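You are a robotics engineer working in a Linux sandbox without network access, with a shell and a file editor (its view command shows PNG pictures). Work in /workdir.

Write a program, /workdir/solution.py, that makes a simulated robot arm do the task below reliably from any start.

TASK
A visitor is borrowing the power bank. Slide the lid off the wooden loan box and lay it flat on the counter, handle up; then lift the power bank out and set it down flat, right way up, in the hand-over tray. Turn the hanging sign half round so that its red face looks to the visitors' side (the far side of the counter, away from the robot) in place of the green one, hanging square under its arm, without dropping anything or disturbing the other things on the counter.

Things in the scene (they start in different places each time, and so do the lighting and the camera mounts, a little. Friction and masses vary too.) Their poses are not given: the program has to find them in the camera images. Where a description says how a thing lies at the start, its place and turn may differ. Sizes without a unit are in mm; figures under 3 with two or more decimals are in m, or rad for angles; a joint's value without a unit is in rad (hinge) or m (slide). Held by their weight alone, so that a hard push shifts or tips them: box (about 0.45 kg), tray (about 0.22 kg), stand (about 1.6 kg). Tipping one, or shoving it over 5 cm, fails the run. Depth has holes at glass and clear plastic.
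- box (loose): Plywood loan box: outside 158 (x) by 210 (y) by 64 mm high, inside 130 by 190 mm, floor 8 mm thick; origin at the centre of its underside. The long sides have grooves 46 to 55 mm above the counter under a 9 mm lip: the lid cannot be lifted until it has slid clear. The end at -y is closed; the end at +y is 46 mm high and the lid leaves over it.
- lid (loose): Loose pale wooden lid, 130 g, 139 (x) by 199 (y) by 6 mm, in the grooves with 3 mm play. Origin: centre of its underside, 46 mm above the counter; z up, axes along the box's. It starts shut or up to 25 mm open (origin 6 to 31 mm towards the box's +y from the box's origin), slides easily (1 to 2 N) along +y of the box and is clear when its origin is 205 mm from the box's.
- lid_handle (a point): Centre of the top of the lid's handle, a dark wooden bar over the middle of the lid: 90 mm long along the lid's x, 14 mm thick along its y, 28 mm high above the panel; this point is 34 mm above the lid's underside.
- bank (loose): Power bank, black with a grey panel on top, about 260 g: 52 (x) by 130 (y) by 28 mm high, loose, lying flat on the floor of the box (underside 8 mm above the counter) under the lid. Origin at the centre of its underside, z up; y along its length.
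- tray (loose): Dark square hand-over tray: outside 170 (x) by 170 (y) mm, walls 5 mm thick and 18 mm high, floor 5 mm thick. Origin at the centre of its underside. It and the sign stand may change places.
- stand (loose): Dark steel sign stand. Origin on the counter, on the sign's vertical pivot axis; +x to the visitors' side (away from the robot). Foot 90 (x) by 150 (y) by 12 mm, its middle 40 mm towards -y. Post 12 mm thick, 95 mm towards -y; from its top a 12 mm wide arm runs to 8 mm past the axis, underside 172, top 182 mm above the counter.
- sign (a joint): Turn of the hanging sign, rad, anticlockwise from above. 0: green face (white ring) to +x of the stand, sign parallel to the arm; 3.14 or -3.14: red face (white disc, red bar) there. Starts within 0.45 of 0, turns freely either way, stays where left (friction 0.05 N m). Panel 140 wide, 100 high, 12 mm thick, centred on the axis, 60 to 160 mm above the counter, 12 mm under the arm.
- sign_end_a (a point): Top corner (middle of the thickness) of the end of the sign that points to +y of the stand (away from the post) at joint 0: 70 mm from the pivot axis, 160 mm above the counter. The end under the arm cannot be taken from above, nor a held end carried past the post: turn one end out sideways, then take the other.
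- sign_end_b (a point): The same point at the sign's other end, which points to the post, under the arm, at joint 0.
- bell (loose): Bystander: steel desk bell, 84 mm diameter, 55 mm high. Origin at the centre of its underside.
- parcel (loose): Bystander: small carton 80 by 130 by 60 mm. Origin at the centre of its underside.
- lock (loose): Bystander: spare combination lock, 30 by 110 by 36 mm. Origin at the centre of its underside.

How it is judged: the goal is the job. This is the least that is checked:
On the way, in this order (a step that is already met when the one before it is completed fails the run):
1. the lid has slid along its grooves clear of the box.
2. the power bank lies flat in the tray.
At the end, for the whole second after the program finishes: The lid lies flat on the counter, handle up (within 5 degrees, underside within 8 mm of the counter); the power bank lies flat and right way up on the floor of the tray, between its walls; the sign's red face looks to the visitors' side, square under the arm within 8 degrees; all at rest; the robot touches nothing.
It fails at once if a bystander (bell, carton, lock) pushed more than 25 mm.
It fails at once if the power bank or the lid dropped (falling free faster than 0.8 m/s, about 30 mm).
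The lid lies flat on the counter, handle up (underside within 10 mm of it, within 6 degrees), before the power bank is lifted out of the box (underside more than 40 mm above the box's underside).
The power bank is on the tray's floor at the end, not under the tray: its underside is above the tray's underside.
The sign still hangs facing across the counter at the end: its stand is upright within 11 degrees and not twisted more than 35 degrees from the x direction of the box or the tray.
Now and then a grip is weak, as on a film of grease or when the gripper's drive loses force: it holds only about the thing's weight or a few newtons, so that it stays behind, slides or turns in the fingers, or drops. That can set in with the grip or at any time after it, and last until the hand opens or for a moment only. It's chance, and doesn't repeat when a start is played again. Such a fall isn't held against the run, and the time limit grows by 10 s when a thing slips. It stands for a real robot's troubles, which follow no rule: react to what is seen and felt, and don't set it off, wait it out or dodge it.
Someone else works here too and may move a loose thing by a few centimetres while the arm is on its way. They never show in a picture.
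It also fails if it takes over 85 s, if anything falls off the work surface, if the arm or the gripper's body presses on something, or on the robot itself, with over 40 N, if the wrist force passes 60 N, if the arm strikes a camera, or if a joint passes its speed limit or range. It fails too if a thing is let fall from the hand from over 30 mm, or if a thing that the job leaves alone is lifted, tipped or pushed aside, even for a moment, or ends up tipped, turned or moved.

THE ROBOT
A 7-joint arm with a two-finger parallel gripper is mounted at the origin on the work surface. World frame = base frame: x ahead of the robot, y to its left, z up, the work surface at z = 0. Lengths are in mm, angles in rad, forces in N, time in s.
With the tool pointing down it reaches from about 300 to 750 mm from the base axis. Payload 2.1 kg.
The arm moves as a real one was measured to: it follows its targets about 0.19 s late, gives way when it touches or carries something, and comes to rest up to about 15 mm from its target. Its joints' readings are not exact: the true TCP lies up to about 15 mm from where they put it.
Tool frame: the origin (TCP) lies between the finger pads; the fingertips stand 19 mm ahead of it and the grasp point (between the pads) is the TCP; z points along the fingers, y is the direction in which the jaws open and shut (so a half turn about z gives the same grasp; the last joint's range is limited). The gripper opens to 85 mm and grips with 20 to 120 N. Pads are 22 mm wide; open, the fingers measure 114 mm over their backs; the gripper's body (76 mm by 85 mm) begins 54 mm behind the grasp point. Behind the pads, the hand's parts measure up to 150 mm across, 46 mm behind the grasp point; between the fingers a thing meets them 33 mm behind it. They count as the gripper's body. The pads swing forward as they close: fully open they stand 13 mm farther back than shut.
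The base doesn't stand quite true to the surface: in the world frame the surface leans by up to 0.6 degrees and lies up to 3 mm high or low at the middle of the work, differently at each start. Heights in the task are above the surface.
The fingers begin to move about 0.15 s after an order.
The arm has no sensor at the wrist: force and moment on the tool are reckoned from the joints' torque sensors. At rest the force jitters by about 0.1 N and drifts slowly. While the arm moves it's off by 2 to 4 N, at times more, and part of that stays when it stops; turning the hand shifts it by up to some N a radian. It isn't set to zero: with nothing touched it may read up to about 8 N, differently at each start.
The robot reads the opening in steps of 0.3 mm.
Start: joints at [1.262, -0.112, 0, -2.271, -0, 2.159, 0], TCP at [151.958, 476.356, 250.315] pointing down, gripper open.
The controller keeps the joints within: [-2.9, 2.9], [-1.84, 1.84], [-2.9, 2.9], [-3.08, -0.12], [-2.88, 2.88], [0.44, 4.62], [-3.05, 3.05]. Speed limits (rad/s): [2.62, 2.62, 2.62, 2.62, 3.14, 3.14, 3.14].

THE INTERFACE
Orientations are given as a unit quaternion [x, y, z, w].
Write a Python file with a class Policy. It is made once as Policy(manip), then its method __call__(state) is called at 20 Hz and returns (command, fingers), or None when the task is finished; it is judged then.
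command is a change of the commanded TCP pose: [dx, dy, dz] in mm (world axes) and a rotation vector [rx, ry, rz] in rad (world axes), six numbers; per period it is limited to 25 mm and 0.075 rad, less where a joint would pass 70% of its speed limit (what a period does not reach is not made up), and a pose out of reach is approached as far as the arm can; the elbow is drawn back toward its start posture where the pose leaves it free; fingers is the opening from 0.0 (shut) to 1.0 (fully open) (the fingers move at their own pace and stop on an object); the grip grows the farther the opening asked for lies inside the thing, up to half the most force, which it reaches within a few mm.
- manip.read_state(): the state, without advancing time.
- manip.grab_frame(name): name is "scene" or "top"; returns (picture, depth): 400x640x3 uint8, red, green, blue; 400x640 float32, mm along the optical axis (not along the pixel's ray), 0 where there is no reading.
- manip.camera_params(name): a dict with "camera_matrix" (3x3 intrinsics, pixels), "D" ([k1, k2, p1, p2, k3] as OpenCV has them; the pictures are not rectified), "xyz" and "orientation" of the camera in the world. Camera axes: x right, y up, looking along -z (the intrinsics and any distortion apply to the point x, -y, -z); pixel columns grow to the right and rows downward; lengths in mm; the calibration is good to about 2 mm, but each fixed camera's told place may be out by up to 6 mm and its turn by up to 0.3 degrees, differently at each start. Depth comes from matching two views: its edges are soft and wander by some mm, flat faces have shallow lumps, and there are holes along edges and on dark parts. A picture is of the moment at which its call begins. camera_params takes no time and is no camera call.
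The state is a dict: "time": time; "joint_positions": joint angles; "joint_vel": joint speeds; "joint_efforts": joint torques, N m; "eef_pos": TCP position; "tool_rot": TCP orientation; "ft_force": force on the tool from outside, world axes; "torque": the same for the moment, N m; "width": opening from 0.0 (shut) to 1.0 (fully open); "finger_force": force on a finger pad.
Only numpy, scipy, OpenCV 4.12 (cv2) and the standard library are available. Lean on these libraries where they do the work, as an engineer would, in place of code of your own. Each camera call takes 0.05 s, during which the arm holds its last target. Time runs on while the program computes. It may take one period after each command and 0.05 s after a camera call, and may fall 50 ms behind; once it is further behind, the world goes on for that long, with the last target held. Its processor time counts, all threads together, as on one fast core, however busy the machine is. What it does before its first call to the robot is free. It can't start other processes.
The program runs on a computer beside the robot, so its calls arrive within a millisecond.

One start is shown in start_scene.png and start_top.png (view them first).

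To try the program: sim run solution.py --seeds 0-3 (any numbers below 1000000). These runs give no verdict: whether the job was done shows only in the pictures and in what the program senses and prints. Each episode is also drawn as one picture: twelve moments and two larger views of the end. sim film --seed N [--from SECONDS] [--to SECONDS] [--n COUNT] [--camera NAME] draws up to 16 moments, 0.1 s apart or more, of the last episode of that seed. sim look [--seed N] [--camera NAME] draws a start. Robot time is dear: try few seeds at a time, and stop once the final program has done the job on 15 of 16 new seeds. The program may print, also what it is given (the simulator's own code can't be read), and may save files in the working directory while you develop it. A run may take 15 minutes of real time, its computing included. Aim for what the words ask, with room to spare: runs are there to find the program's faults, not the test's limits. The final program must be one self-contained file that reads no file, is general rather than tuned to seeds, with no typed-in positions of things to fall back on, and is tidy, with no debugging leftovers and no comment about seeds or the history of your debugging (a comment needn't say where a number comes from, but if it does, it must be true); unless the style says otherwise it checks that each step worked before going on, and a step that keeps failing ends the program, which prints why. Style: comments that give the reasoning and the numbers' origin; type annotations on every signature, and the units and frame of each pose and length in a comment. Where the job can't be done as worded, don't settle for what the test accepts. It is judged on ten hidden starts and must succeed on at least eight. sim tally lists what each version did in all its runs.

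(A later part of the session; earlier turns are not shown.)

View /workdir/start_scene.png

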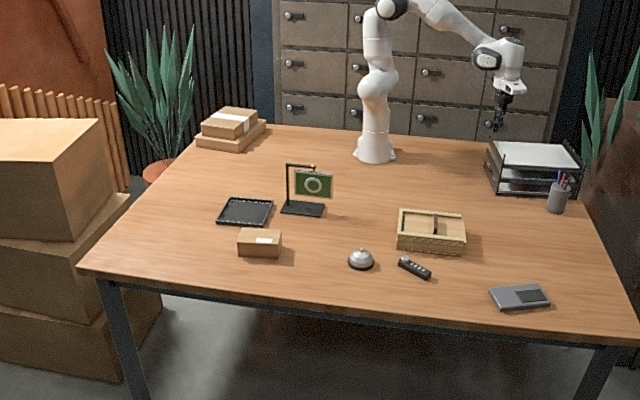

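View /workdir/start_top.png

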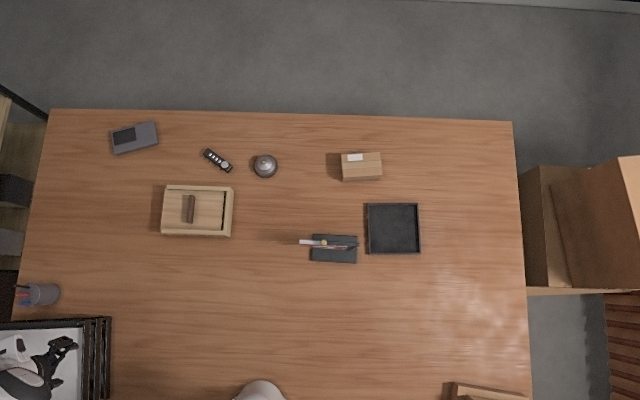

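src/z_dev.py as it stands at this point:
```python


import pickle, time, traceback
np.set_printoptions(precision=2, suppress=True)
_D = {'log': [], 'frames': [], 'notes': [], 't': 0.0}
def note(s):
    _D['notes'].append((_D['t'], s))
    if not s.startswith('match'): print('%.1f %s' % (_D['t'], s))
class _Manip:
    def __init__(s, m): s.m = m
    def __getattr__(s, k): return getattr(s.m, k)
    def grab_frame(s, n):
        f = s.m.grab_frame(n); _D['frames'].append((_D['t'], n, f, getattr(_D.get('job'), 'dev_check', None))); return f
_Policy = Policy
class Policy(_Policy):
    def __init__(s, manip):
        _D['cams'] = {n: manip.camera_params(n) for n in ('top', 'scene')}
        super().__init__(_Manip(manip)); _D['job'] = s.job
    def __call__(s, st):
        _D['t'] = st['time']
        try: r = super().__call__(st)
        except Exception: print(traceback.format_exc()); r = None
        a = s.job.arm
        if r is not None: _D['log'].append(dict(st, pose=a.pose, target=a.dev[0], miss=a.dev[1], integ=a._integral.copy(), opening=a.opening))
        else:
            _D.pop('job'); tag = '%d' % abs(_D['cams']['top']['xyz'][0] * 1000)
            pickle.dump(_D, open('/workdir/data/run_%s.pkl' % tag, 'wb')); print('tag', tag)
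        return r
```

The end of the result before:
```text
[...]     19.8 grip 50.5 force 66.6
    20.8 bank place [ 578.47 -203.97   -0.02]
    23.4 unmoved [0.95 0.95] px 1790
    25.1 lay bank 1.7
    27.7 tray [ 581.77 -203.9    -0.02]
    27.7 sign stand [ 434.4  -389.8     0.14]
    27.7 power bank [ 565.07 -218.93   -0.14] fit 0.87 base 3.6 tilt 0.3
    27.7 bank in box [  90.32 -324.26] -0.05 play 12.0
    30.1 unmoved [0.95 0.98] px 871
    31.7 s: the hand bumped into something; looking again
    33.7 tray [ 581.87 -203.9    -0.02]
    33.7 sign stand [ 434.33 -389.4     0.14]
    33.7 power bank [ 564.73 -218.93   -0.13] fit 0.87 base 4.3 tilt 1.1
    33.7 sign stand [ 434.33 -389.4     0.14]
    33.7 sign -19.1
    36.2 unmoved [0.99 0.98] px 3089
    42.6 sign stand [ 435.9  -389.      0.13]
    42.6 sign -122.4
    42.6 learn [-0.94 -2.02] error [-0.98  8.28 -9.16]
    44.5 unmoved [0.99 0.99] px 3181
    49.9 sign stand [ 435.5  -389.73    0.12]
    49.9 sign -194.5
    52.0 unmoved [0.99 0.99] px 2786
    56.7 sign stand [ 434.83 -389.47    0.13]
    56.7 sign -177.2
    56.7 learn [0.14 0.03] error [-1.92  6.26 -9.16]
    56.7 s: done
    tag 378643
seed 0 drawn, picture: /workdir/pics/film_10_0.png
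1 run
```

View /workdir/pics/film_10_0.png

```bash
cd /workdir; cat > lg.py <<'E'
import pickle,sys,numpy as np
np.set_printoptions(precision=1,suppress=True,linewidth=200,sign=' ')
D=pickle.load(open('data/run_%s.pkl'%sys.argv[1],'rb')); a,b=map(float,sys.argv[2:4]); k=int(sys.argv[4]) if len(sys.argv)>4 else 2
for l in [l for l in D['log'] if a<=l['time']<=b][::k]:
    print('%.2f'%l['time'],l['pose'][:3],'%.2f'%l['pose'][3],'miss',l['miss'][:3],np.degrees(l['miss'][3:]),'I',l['integ'][:3],'F',l['ft_force'],'w %.1f ff %.0f'%(l['width']*85,l['finger_force']))
E
cat > fr.py <<'E'
import pickle,sys,numpy as np,cv2
D=pickle.load(open('data/run_%s.pkl'%sys.argv[1],'rb')); n=sys.argv[2]
seen={}
for t,nm,f,_ in D['frames']:
    if nm==n and (len(sys.argv)<4 or float(sys.argv[3])<=t<=float(sys.argv[4])): seen[t]=f[0]
o=[]
for t,im in seen.items():
    im=im[110:340,80:500] if n=='top' else im[90:320,140:560]
    im=cv2.resize(im,None,fx=2.2,fy=2.2,interpolation=cv2.INTER_CUBIC)[...,::-1].copy(); cv2.putText(im,'%.1f'%t,(5,25),0,.8,(0,255,255),2); o.append(im)
if len(o)%2:o.append(o[0]*0)
cv2.imwrite('Z.png',np.vstack([np.hstack(o[i:i+2]) for i in range(0,len(o),2)]))
E
python3 lg.py 378643 3 13 3; python3 lg.py 378643 44.5 48.5; python3 fr.py 378643 top 9 60
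```

View /workdir/Z.png

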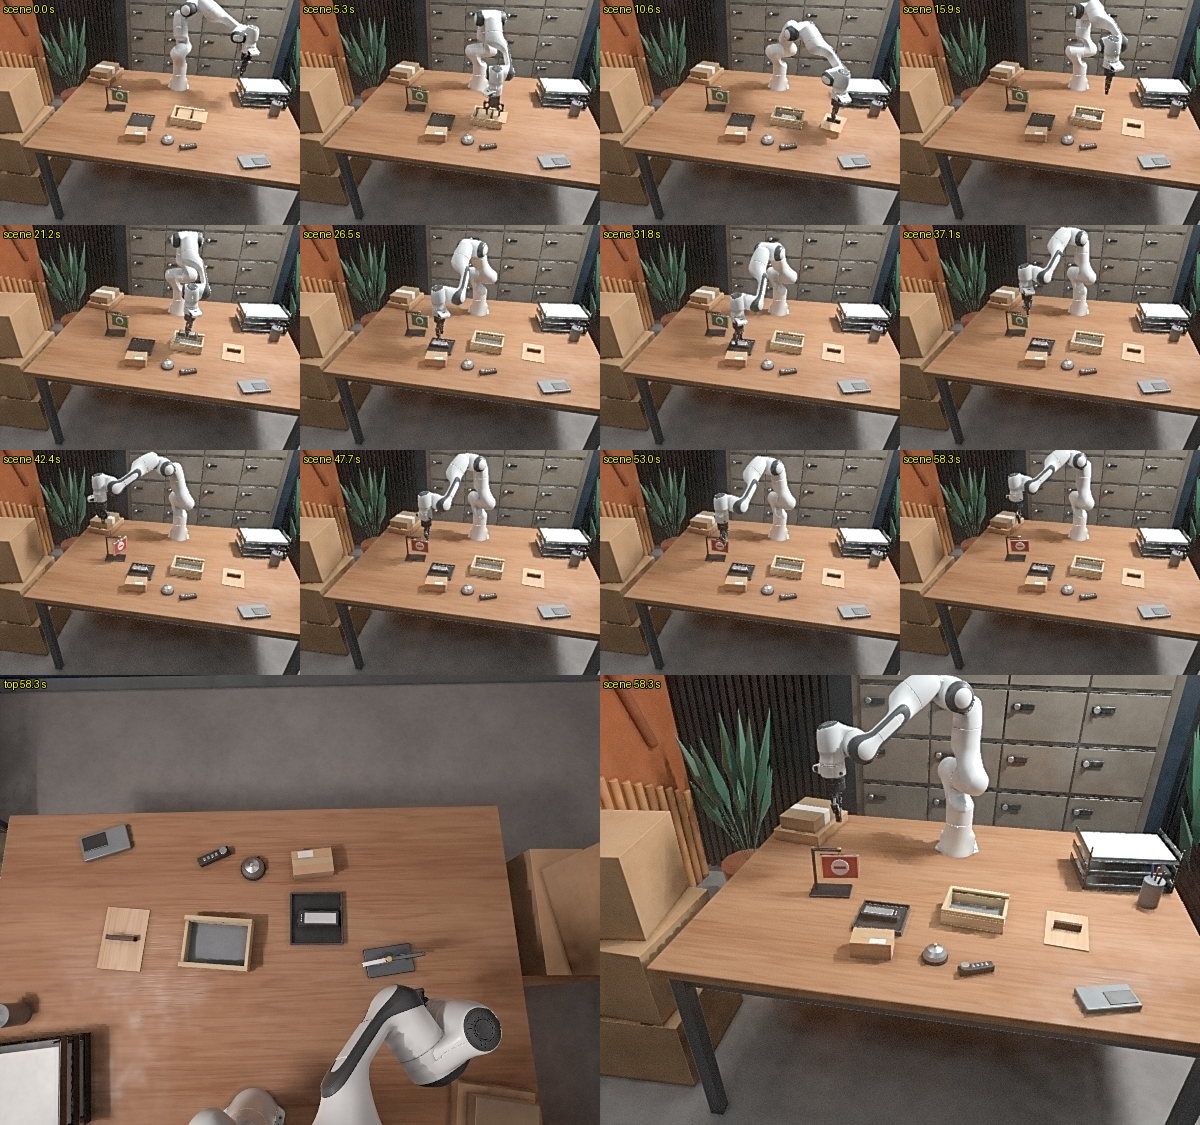

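```text
3.02 [ 517.4  136.4   98.3] -0.10 miss [-8.1  4.6 14.7] [ 0.5  0.1  0.5] I [-0.1  0.9 12.9] F [ 7.6 -6.7 -4.7] w 69.9 ff 0
3.17 [ 521.6  137.2  121.1] -0.11 miss [-12.3   3.8  -8.1] [-0.8  1.3  0.6] I [-7.4  3.8 12.3] F [ 9.2 -7.7 -3. ] w 69.9 ff 0
3.33 [ 512.7  144.7  127.5] -0.09 miss [ -3.4  -3.7 -14.5] [-1.3  0.8 -0.2] I [-11.6   3.2   3.9] F [ 8.8 -7.  -0.8] w 69.9 ff 0
3.48 [ 500.3  147.8  117.7] -0.08 miss [ 9.  -6.8 -4.7] [-1.1 -0.6 -0.8] I [-8.6 -0.7 -1.1] F [ 6.3 -5.  -1.2] w 69.9 ff 0
3.62 [ 497.8  143.   110.4] -0.09 miss [11.5 -2.   2.6] [-0.7 -1.2 -0.5] I [-1.6 -3.1 -0.7] F [ 5.8 -4.9 -2.9] w 69.9 ff 0
3.83 [ 504.7  135.5  111.2] -0.10 miss [ 4.5  5.5  1.6] [-0.3 -0.3  0.1] I [ 2.6 -1.   0.9] F [ 5.8 -6.  -3.4] w 69.9 ff 0
3.98 [ 507.7  138.1  113.5] -0.10 miss [ 1.6  2.9 -3.3] [-0.3  0.   0.1] I [ 3.9  1.6 -0.1] F [ 5.8 -6.9 -2.7] w 69.9 ff 0
4.12 [ 507.2  143.8  109.1] -0.09 miss [ 2.  -2.8 -6.8] [-0.3  0.1 -0.1] I [ 5.   1.  -3.7] F [ 6.6 -6.3 -1. ] w 69.9 ff 0
4.28 [ 507.6  144.2   96.1] -0.09 miss [ 1.6 -3.2 -4. ] [-0.   0.  -0.1] I [ 6.1 -1.2 -6.9] F [ 7.7 -5.1 -1.1] w 69.9 ff 0
4.42 [ 508.4  139.5   80.4] -0.10 miss [ 0.9  1.5  3.7] [ 0.4 -0.1  0.2] I [ 6.7 -1.3 -6.3] F [ 6.7 -5.4 -3.3] w 69.9 ff 0
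4.58 [ 508.8  137.2   72.4] -0.10 miss [ 0.4  3.8  8.2] [ 0.5 -0.3  0.4] I [ 7.1  0.8 -1.8] F [ 7.  -6.5 -2.4] w 69.9 ff 0
4.72 [ 511.1  140.3   73.8] -0.10 miss [-1.9  0.7  4.2] [ 0.2 -0.   0.3] I [ 6.5  2.   1.7] F [ 6.4 -6.8 -2.6] w 69.9 ff 0
4.88 [ 512.4  143.7   75.1] -0.10 miss [-3.2 -2.7 -0.1] [ 0.   0.1  0. ] I [ 4.7  0.9  2.4] F [ 6.3 -7.3 -3.1] w 69.9 ff 0
5.03 [ 512.4  143.5   74.9] -0.10 miss [-3.1 -2.5 -3. ] [-0.1  0.1  0.1] I [ 2.8 -0.7  1.2] F [ 6.3 -6.9 -3.1] w 69.9 ff 0
5.17 [ 512.   141.4   73.4] -0.10 miss [-2.8 -0.4 -4.4] [-0.1 -0.   0.3] I [ 1.1 -1.5 -1.3] F [ 6.3 -6.7 -1.8] w 69.9 ff 0
5.33 [ 511.8  141.1   63.1] -0.10 miss [-0.  -0.2  0. ] [-0.1  0.1 -0.1] I [ 1.  -1.5 -1.4] F [ 4.  -7.2  6.6] w 69.9 ff 4
5.47 [ 511.9  141.1   63.3] -0.10 miss [-0.1 -0.2  2.1] [-0.1  0.1 -0.2] I [ 1.  -1.6 -0.7] F [ 5.  -6.5  1.1] w 69.9 ff 1
5.62 [ 512.3  140.8   63.8] -0.10 miss [-0.5  0.1  7.1] [-0.1  0.2 -0.4] I [ 0.8 -1.6  2.6] F [ 6.2 -6.4 -2.5] w 69.9 ff 0
5.78 [ 514.   140.5   67.6] -0.10 miss [-2.2  0.4  6.9] [-0.1  0.5 -0.3] I [-0.1 -1.4  7.1] F [ 6.3 -6.8 -3.3] w 69.9 ff 0
5.92 [ 513.8  141.    73.8] -0.10 miss [-2.1 -0.1  1.2] [-0.2  0.5 -0.2] I [-1.5 -1.4  9.1] F [ 7.4 -7.  -3.6] w 57.2 ff 0
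6.08 [ 512.5  141.5   78.1] -0.10 miss [-0.8 -0.6 -3.1] [-0.2  0.2 -0.1] I [-2.2 -1.6  7.9] F [ 7.4 -6.2 -3.8] w 34.4 ff 0
6.22 [ 512.1  141.2   78.5] -0.10 miss [-0.3 -0.3 -3.5] [-0.1  0.1 -0. ] I [-2.5 -1.9  5.8] F [ 4.2 -7.   5.3] w 12.7 ff 60
6.38 [ 512.2  141.2   79. ] -0.10 miss [-0.4 -0.3 -4. ] [-0.1  0.1 -0. ] I [-2.7 -2.1  3.4] F [ 8.1 -5.6 -3.9] w 12.7 ff 60
6.53 [ 512.1  141.1   78.8] -0.10 miss [-0.3 -0.2 -3.8] [-0.   0.1 -0.1] I [-2.9 -2.2  1. ] F [ 7.9 -5.8 -3.8] w 13.7 ff 9
6.67 [ 511.1  141.3   77. ] -0.10 miss [ 0.8  1.3 -2. ] [-0.  -0.1  0. ] I [-2.7 -1.9 -0.6] F [ 7.7 -6.2 -2.5] w 14.0 ff 2
6.83 [ 509.1  144.7   74.5] -0.10 miss [ 3.6  5.4  0.5] [ 0.1 -0.3  0.1] I [-1.2  0.5 -0.8] F [ 7.4 -7.3 -2.9] w 14.0 ff 2
6.97 [ 508.7  156.1   74.3] -0.10 miss [ 5.1  6.   0.7] [-0.  -0.3  0.1] I [ 1.8  4.2 -0.2] F [ 5.9 -7.1 -2.9] w 14.0 ff 3
7.12 [ 512.3  173.3   75.7] -0.10 miss [ 2.7  1.5 -0.7] [-0.2  0.2 -0. ] I [ 4.   6.2 -0.4] F [ 5.7 -6.5 -2.2] w 14.0 ff 3
7.28 [ 515.6  189.7   76.2] -0.10 miss [ 0.7 -2.2 -1.2] [-0.2  0.2 -0.1] I [ 4.7  5.4 -1. ] F [ 7.6 -6.5 -2.8] w 14.0 ff 2
7.42 [ 517.8  201.3   75.4] -0.10 miss [-0.4 -1.1 -0.4] [-0.1  0.  -0. ] I [ 4.7  4.3 -1.5] F [ 7.2 -7.9 -3. ] w 14.0 ff 2
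7.58 [ 519.5  210.9   74.3] -0.10 miss [-0.8  1.9  0.7] [ 0.  -0.1  0.1] I [ 4.2  4.9 -1.3] F [ 8.4 -7.6 -2.9] w 14.0 ff 3
7.72 [ 520.4  223.3   74.2] -0.10 miss [-0.5  2.3  0.8] [ 0.  -0.1  0.1] I [ 3.8  6.3 -0.8] F [ 8.7 -7.  -4.1] w 14.0 ff 3
7.88 [ 520.5  238.4   74.7] -0.10 miss [ 0.6 -0.2  0.3] [-0.  -0.1 -0. ] I [ 3.9  6.7 -0.5] F [ 8.9 -6.8 -2.8] w 14.0 ff 3
8.03 [ 521.2  252.6   75.2] -0.10 miss [ 1.1 -1.7 -0.2] [-0.  -0.1 -0.1] I [ 4.6  5.9 -0.5] F [ 8.  -7.  -2.8] w 14.0 ff 2
8.18 [ 523.   263.9   75.3] -0.10 miss [ 0.5 -0.3 -0.3] [-0.  -0.1 -0. ] I [ 5.   5.4 -0.7] F [ 7.9 -7.  -2.5] w 14.0 ff 3
8.32 [ 525.1  274.5   75.1] -0.10 miss [-0.4  1.8 -0.1] [ 0.  -0.1  0. ] I [ 5.   6.1 -0.8] F [ 7.  -8.5 -1.1] w 14.0 ff 3
8.47 [ 526.7  286.3   76. ] -0.10 miss [-0.8  2.7 -1. ] [ 0.2 -0.   0. ] I [ 4.6  7.4 -1. ] F [ 6.8 -9.3  2.2] w 13.0 ff 58
8.62 [ 527.8  301.2   77.9] -0.10 miss [-0.6  0.5 -2.6] [ 0.   0.1 -0. ] I [ 4.   8.4 -2.7] F [ 7.2 -8.1 -3.3] w 12.7 ff 57
8.78 [ 526.9  316.    74.9] -0.10 miss [ 1.5 -1.6  0.8] [-0.  -0.1 -0.1] I [ 4.5  7.7 -2.8] F [ 7.8 -7.7 -2.2] w 12.7 ff 60
8.93 [ 528.   328.2   72.5] -0.10 miss [ 1.6 -1.1  3.1] [-0.  -0.2 -0.1] I [ 5.5  6.8 -1.4] F [ 7.  -7.1 -3.2] w 12.7 ff 58
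9.07 [ 530.6  339.2   72.3] -0.10 miss [ 0.2  0.2  3.4] [-0.  -0.2  0. ] I [ 5.9  6.7  0.7] F [ 5.7 -8.7 -3.8] w 12.7 ff 58
9.28 [ 533.3  352.3   75.3] -0.10 miss [-1.7 -4.   0.4] [-0.1 -0.1  0. ] I [ 5.3  5.8  1.7] F [ 6.2 -7.3 -2.5] w 12.7 ff 58
9.43 [ 533.6  355.6   76. ] -0.10 miss [-1.7 -3.9 -0.3] [-0.   0.   0.7] I [ 4.3  3.3  1.6] F [ 6.8 -7.3 -3.1] w 12.7 ff 58
9.57 [ 533.2  355.4   75.1] -0.04 miss [-1.3 -0.3  0.6] [ 0.4  0.2  2.3] I [ 3.4  2.3  1.7] F [ 7.1 -7.2 -3. ] w 12.7 ff 58
9.72 [ 530.4  360.3   74.4] 0.11 miss [ 1.4  1.1  1.2] [ 0.4  0.2  2.4] I [ 3.6  2.9  2.4] F [ 7.5 -7.7 -3.7] w 12.7 ff 58
9.88 [ 529.   368.9   75.5] 0.31 miss [ 2.9  0.2  0. ] [ 0.1  0.   1.6] I [ 5.2  3.2  2.7] F [ 6.6 -5.2 -2.9] w 12.7 ff 58
10.03 [ 530.7  377.    76.9] 0.51 miss [ 1.3 -0.1 -1.5] [-0.   0.   0.7] I [ 6.4  3.2  2. ] F [ 4.  -3.7 -3.7] w 12.7 ff 58
10.18 [ 532.6  384.1   76.6] 0.71 miss [-0.7  0.6 -1.3] [-0.   0.1  0.3] I [ 6.3  3.4  1.1] F [ 5.4 -1.7 -2.9] w 12.7 ff 58
10.32 [ 532.6  391.9   74.8] 0.90 miss [-0.7  0.5  0.5] [ 0.   0.   0.1] I [ 5.8  3.7  1. ] F [ 4.3 -1.4 -2.5] w 12.7 ff 58
10.47 [ 531.6  400.5   73.7] 1.08 miss [ 0.3 -0.4  1.5] [ 0.  -0.1  0.1] I [ 5.8  3.7  1.8] F [ 3.   1.  -3.7] w 12.7 ff 58
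10.62 [ 531.3  408.8   74.4] 1.27 miss [ 0.7 -1.1  0.7] [-0.  -0.1 -0.2] I [ 6.2  3.2  2.4] F [ 1.   0.5 -2.8] w 12.7 ff 58
10.78 [ 532.2  414.6   75.6] 1.41 miss [-0.2 -1.4 -0.6] [-0.1 -0.  -0.8] I [ 6.3  2.4  2.3] F [-1.1  0.8 -2.3] w 12.7 ff 58
10.93 [ 533.6  416.6   75.4] 1.49 miss [-1.6 -0.9 -0.6] [-0.2 -0.  -1.5] I [ 5.6  1.7  1.9] F [-1.6  0.9 -2.3] w 12.7 ff 58
11.07 [ 533.4  416.2   73.3] 1.50 miss [-1.4 -0.2 -1.1] [-0.1 -0.2 -1.7] I [ 4.7  1.4  1.4] F [-1.6  1.8 -2.2] w 12.7 ff 58
11.22 [ 532.8  413.6   67.6] 1.50 miss [-0.8  2.4 -3.3] [ 0.4 -0.4 -1.6] I [ 4.1  2.2 -0.2] F [-1.5  2.1 -2.2] w 12.7 ff 58
11.38 [ 532.5  412.    57.3] 1.50 miss [-0.5  4.  -3.3] [ 0.8 -0.4 -1.6] I [ 3.9  4.5 -2.3] F [-2.6  1.3 -2.4] w 12.7 ff 58
11.53 [ 533.3  414.3   44.1] 1.49 miss [-1.3  1.7  0.1] [ 0.7  0.1 -1.1] I [ 3.2  6.1 -3.1] F [-1.8  1.9 -3. ] w 12.7 ff 58
11.68 [ 533.8  416.    37. ] 1.48 miss [-0.5 -0.3 -0.4] [ 0.5  0.3  0.2] I [ 2.9  6.2 -2.8] F [-2.1  1.   2.1] w 12.4 ff 59
11.82 [ 534.3  416.1   37.2] 1.47 miss [-1.1 -0.4 -0.6] [ 0.4  0.3  0.5] I [ 2.3  5.9 -3.1] F [-1.8  1.7  1.7] w 12.4 ff 59
11.97 [ 534.5  416.    37. ] 1.47 miss [-1.3 -0.4 -0.4] [ 0.2  0.2  0.6] I [ 1.6  5.7 -3.4] F [-1.   1.7 -1.8] w 18.4 ff 0
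12.12 [ 534.3  415.8   35.3] 1.48 miss [-1.1 -0.1  1.3] [-0.  -0.1  0.3] I [ 0.9  5.5 -3. ] F [-0.6  1.7 -1.8] w 28.4 ff 0
12.28 [ 534.1  415.9   34.6] 1.48 miss [-0.9 -0.2  2.3] [-0.  -0.1  0.1] I [ 0.3  5.5 -1.8] F [-0.9  2.  -1.7] w 28.4 ff 0
12.43 [ 533.5  416.9   34.8] 1.48 miss [-0.3 -1.3  7.8] [-0.1 -0.1  0. ] I [-0.   5.   1.5] F [-1.   1.8 -2.9] w 28.4 ff 0
12.57 [ 536.   419.6   44.3] 1.48 miss [-2.8 -3.9 14.2] [-0.5  0.5  0. ] I [-1.   3.2  9.2] F [-0.6  2.6 -4.4] w 28.4 ff 0
12.72 [ 538.1  419.4   67.5] 1.48 miss [-4.8 -3.7  5.1] [-0.6  0.7  0. ] I [-3.6  0.8 14.9] F [-0.2  2.4 -3.3] w 28.4 ff 0
12.88 [ 536.9  417.    89.9] 1.48 miss [-3.7 -1.3 -7.9] [-0.2  0.5  0.1] I [-6.1 -0.5 12.1] F [ 0.2  1.8 -2.5] w 28.4 ff 0
44.52 [ 376.7 -396.4  218. ] -0.43 miss [-1.4  0.4  2. ] [ 0.2 -0.3 -0.5] I [-3.  -3.8  2.1] F [ 7.6 -7.7 -3.3] w 0.0 ff 0
44.67 [ 370.9 -401.8  218. ] -0.44 miss [ 4.3  5.8  1.8] [ 0.2 -0.3  0.4] I [-1.5 -1.7  2.8] F [ 6.5 -8.2 -2.3] w 0.0 ff 0
44.77 [ 370.8 -401.9  218. ] -0.44 miss [ 4.5  5.9  0.6] [ 0.2 -0.3  0.4] I [ 0.4  0.7  3.2] F [ 6.3 -8.2 -2.5] w 0.0 ff 0
44.88 [ 372.6 -400.2  217.9] -0.44 miss [ 2.6  4.2 -2.8] [ 0.1 -0.3  0.1] I [ 1.6  2.6  2.5] F [ 6.2 -9.2 -2.1] w 0.0 ff 0
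44.98 [ 374.7 -397.6  216.3] -0.43 miss [ 0.6  1.6 -7. ] [ 0.  -0.4 -0.2] I [ 2.   3.5  0.1] F [ 6.8 -9.6 -1.9] w 0.0 ff 0
45.08 [ 375.3 -395.   210.9] -0.43 miss [-0.  -1.  -8.4] [-0.3 -0.6 -0.4] I [ 2.1  3.3 -3.2] F [ 7.2 -9.9 -1.3] w 0.0 ff 0
45.17 [ 375.5 -394.4  201.5] -0.43 miss [-0.3 -1.6 -6. ] [-0.4 -0.5 -0.3] I [ 2.   2.7 -6. ] F [  6.8 -10.1  -1.3] w 0.0 ff 0
45.27 [ 375.9 -394.5  189.7] -0.43 miss [-0.6 -1.5 -1.2] [-0.3 -0.4 -0.2] I [ 1.8  2.1 -6.9] F [ 6.5 -9.3 -2.2] w 0.0 ff 0
45.38 [ 376.  -394.5  178.2] -0.43 miss [-0.7 -1.5  3.3] [-0.2 -0.3 -0.2] I [ 1.5  1.5 -6. ] F [ 6.2 -9.1 -1.9] w 0.0 ff 0
45.48 [ 376.  -394.6  169.6] -0.43 miss [-0.7 -1.4  4.9] [-0.2 -0.2 -0.1] I [ 1.2  0.9 -4.2] F [ 5.9 -9.5 -2.3] w 0.0 ff 0
45.58 [ 376.1 -395.   164.3] -0.43 miss [-0.9 -1.1  3.6] [-0.2 -0.2 -0.1] I [ 0.9  0.4 -2.5] F [ 6.4 -9.3 -1.6] w 0.0 ff 0
45.67 [ 376.2 -395.6  161.5] -0.44 miss [-0.9 -0.4  1.2] [-0.1 -0.1 -0. ] I [ 0.5  0.2 -1.8] F [ 6.2 -9.1 -1.6] w 0.0 ff 0
45.77 [ 375.8 -396.2  160. ] -0.44 miss [-0.5  0.2 -0.1] [-0. -0.  0.] I [ 0.2  0.2 -1.8] F [ 6.3 -8.8 -1.1] w 0.0 ff 0
45.88 [ 375.5 -396.2  159.3] -0.44 miss [ 0.2  1.2 -0.3] [ 0.   0.   0.1] I [ 0.2  0.6 -1.9] F [ 6.4 -8.6 -1. ] w 0.0 ff 0
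45.98 [ 375.3 -395.6  158.6] -0.44 miss [ 1.5  3.1  0.4] [-0. -0.  0.] I [ 0.7  1.6 -1.8] F [ 6.3 -9.  -1.5] w 0.0 ff 0
46.08 [ 376.4 -393.4  157.4] -0.44 miss [ 2.3  5.   1.6] [-0.1 -0.  -0.1] I [ 1.6  3.4 -1.3] F [ 5.9 -9.9 -1.3] w 0.0 ff 0
46.17 [ 379.4 -389.   156. ] -0.45 miss [ 1.3  5.5  3. ] [-0.2 -0.  -0.4] I [ 2.3  5.6 -0.2] F [  4.3 -11.1  -0.7] w -0.0 ff 1
46.27 [ 382.3 -383.8  155.1] -0.50 miss [ 0.2  5.5  3.9] [-0.3 -0.1 -0.9] I [ 2.5  7.8  1.3] F [  4.  -11.6  -1.1] w -0.0 ff 1
46.38 [ 385.1 -377.5  155.3] -0.58 miss [-0.9  4.5  3.7] [-0.3 -0.1 -1.3] I [ 2.2  9.7  2.8] F [  4.8 -13.   -3.7] w -0.0 ff 1
46.48 [ 388.5 -370.7  155.5] -0.67 miss [-2.4  2.8  3.5] [-0.1  0.1 -1.4] I [  1.4  11.    4.2] F [  4.2 -14.   -5.2] w -0.0 ff 1
46.58 [ 391.3 -363.7  156.4] -0.78 miss [-2.9  0.7  2.6] [-0.   0.1 -1.1] I [  0.2  11.5   5.4] F [  5.2 -13.9  -3.8] w -0.0 ff 1
46.67 [ 393.2 -357.4  158. ] -0.89 miss [-1.9 -0.9  1. ] [-0.   0.2 -0.6] I [-0.7 11.3  5.9] F [  4.1 -14.5  -3.5] w -0.0 ff 1
46.77 [ 394.8 -352.4  159.5] -1.00 miss [-0.2 -1.6 -0.5] [ 0.   0.2 -0.3] I [-0.9 10.7  5.8] F [  3.7 -14.8  -3.4] w -0.0 ff 1
46.88 [ 396.9 -348.5  160.3] -1.10 miss [ 1.5 -1.6 -1.3] [ 0.1  0.2 -0.1] I [-0.5 10.   5.4] F [  3.1 -14.5  -2.9] w -0.0 ff 1
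46.98 [ 399.8 -345.1  160.4] -1.20 miss [ 2.7 -1.4 -1.4] [ 0.1  0.2  0. ] I [ 0.4  9.5  4.8] F [  1.5 -14.7  -3. ] w -0.0 ff 1
47.08 [ 403.2 -341.2  160.4] -1.30 miss [ 3.6 -2.2 -1.4] [ 0.1  0.2  0.2] I [ 1.8  8.7  4.3] F [  0.5 -14.6  -2.7] w -0.0 ff 1
47.17 [ 406.7 -337.   160.4] -1.39 miss [ 3.6 -4.1 -1.4] [ 0.1  0.2  0.5] I [ 3.3  7.3  3.7] F [ -0.  -14.5  -1.6] w -0.0 ff 1
47.27 [ 409.6 -333.7  160.4] -1.44 miss [ 2.9 -6.2 -1.4] [ 0.1  0.2  1. ] I [ 4.5  5.   3.2] F [ -1.  -13.5  -1.8] w -0.0 ff 0
47.38 [ 411.1 -332.8  160.6] -1.46 miss [ 2.2 -6.7 -1.6] [ 0.1  0.3  1.3] I [ 5.5  2.3  2.5] F [ -1.3 -13.2  -2. ] w -0.0 ff 0
47.48 [ 411.9 -333.4  160.4] -1.47 miss [ 1.4 -6.1 -1.4] [ 0.1  0.3  1.4] I [ 6.1 -0.2  2. ] F [ -1.7 -12.4  -1.2] w -0.0 ff 1
47.58 [ 413.2 -334.6  160.1] -1.47 miss [ 0.1 -4.9 -1.1] [ 0.1  0.3  1.4] I [ 6.3 -2.3  1.5] F [ -1.4 -11.8  -1.3] w -0.0 ff 1
47.67 [ 414.8 -335.9  159.6] -1.47 miss [-1.5 -3.6 -0.6] [ 0.1  0.3  1.4] I [ 5.9 -3.9  1.2] F [ -1.5 -12.   -0.7] w -0.0 ff 1
47.77 [ 416.2 -337.   159.1] -1.46 miss [-2.9 -2.5 -0.1] [ 0.1  0.3  1.3] I [ 4.8 -5.   1.1] F [ -1.9 -12.   -0.8] w -0.0 ff 1
47.88 [ 416.8 -337.8  158.6] -1.46 miss [-3.5 -1.7  0.4] [ 0.1  0.3  1. ] I [ 3.5 -5.7  1.2] F [ -1.  -11.7  -0.3] w -0.0 ff 1
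47.98 [ 416.5 -338.6  158.4] -1.45 miss [-3.2 -0.9  0.6] [ 0.1  0.3  0.6] I [ 2.1 -6.2  1.4] F [  0.5 -12.   -1.4] w -0.0 ff 0
48.08 [ 416.1 -339.9  158.5] -1.45 miss [-2.8  0.4  0.5] [ 0.1  0.3  0.3] I [ 1.  -6.2  1.7] F [  1.3 -12.6  -1.7] w 0.0 ff 0
48.17 [ 415.3 -341.   158.7] -1.44 miss [-2.   1.5  0.3] [ 0.1  0.3  0.2] I [ 0.1 -5.7  1.8] F [  1.1 -12.9  -1.9] w 0.0 ff 0
48.27 [ 414.6 -341.2  158.6] -1.44 miss [-1.4  1.7  0.4] [ 0.   0.2  0.2] I [-0.5 -5.   1.9] F [  1.  -13.2  -1.8] w 0.0 ff 0
48.38 [ 414.2 -340.8  158.4] -1.44 miss [-2.   1.2  0.6] [-0.   0.1  0.1] I [-1.2 -4.5  2.1] F [  1.3 -13.3  -1.6] w 0.0 ff 0
48.48 [ 413.5 -340.9  158.3] -1.44 miss [-3.6  1.   0.7] [-0.1  0.   0.1] I [-2.5 -4.1  2.4] F [  2.  -13.4  -1.6] w 0.0 ff 0
```

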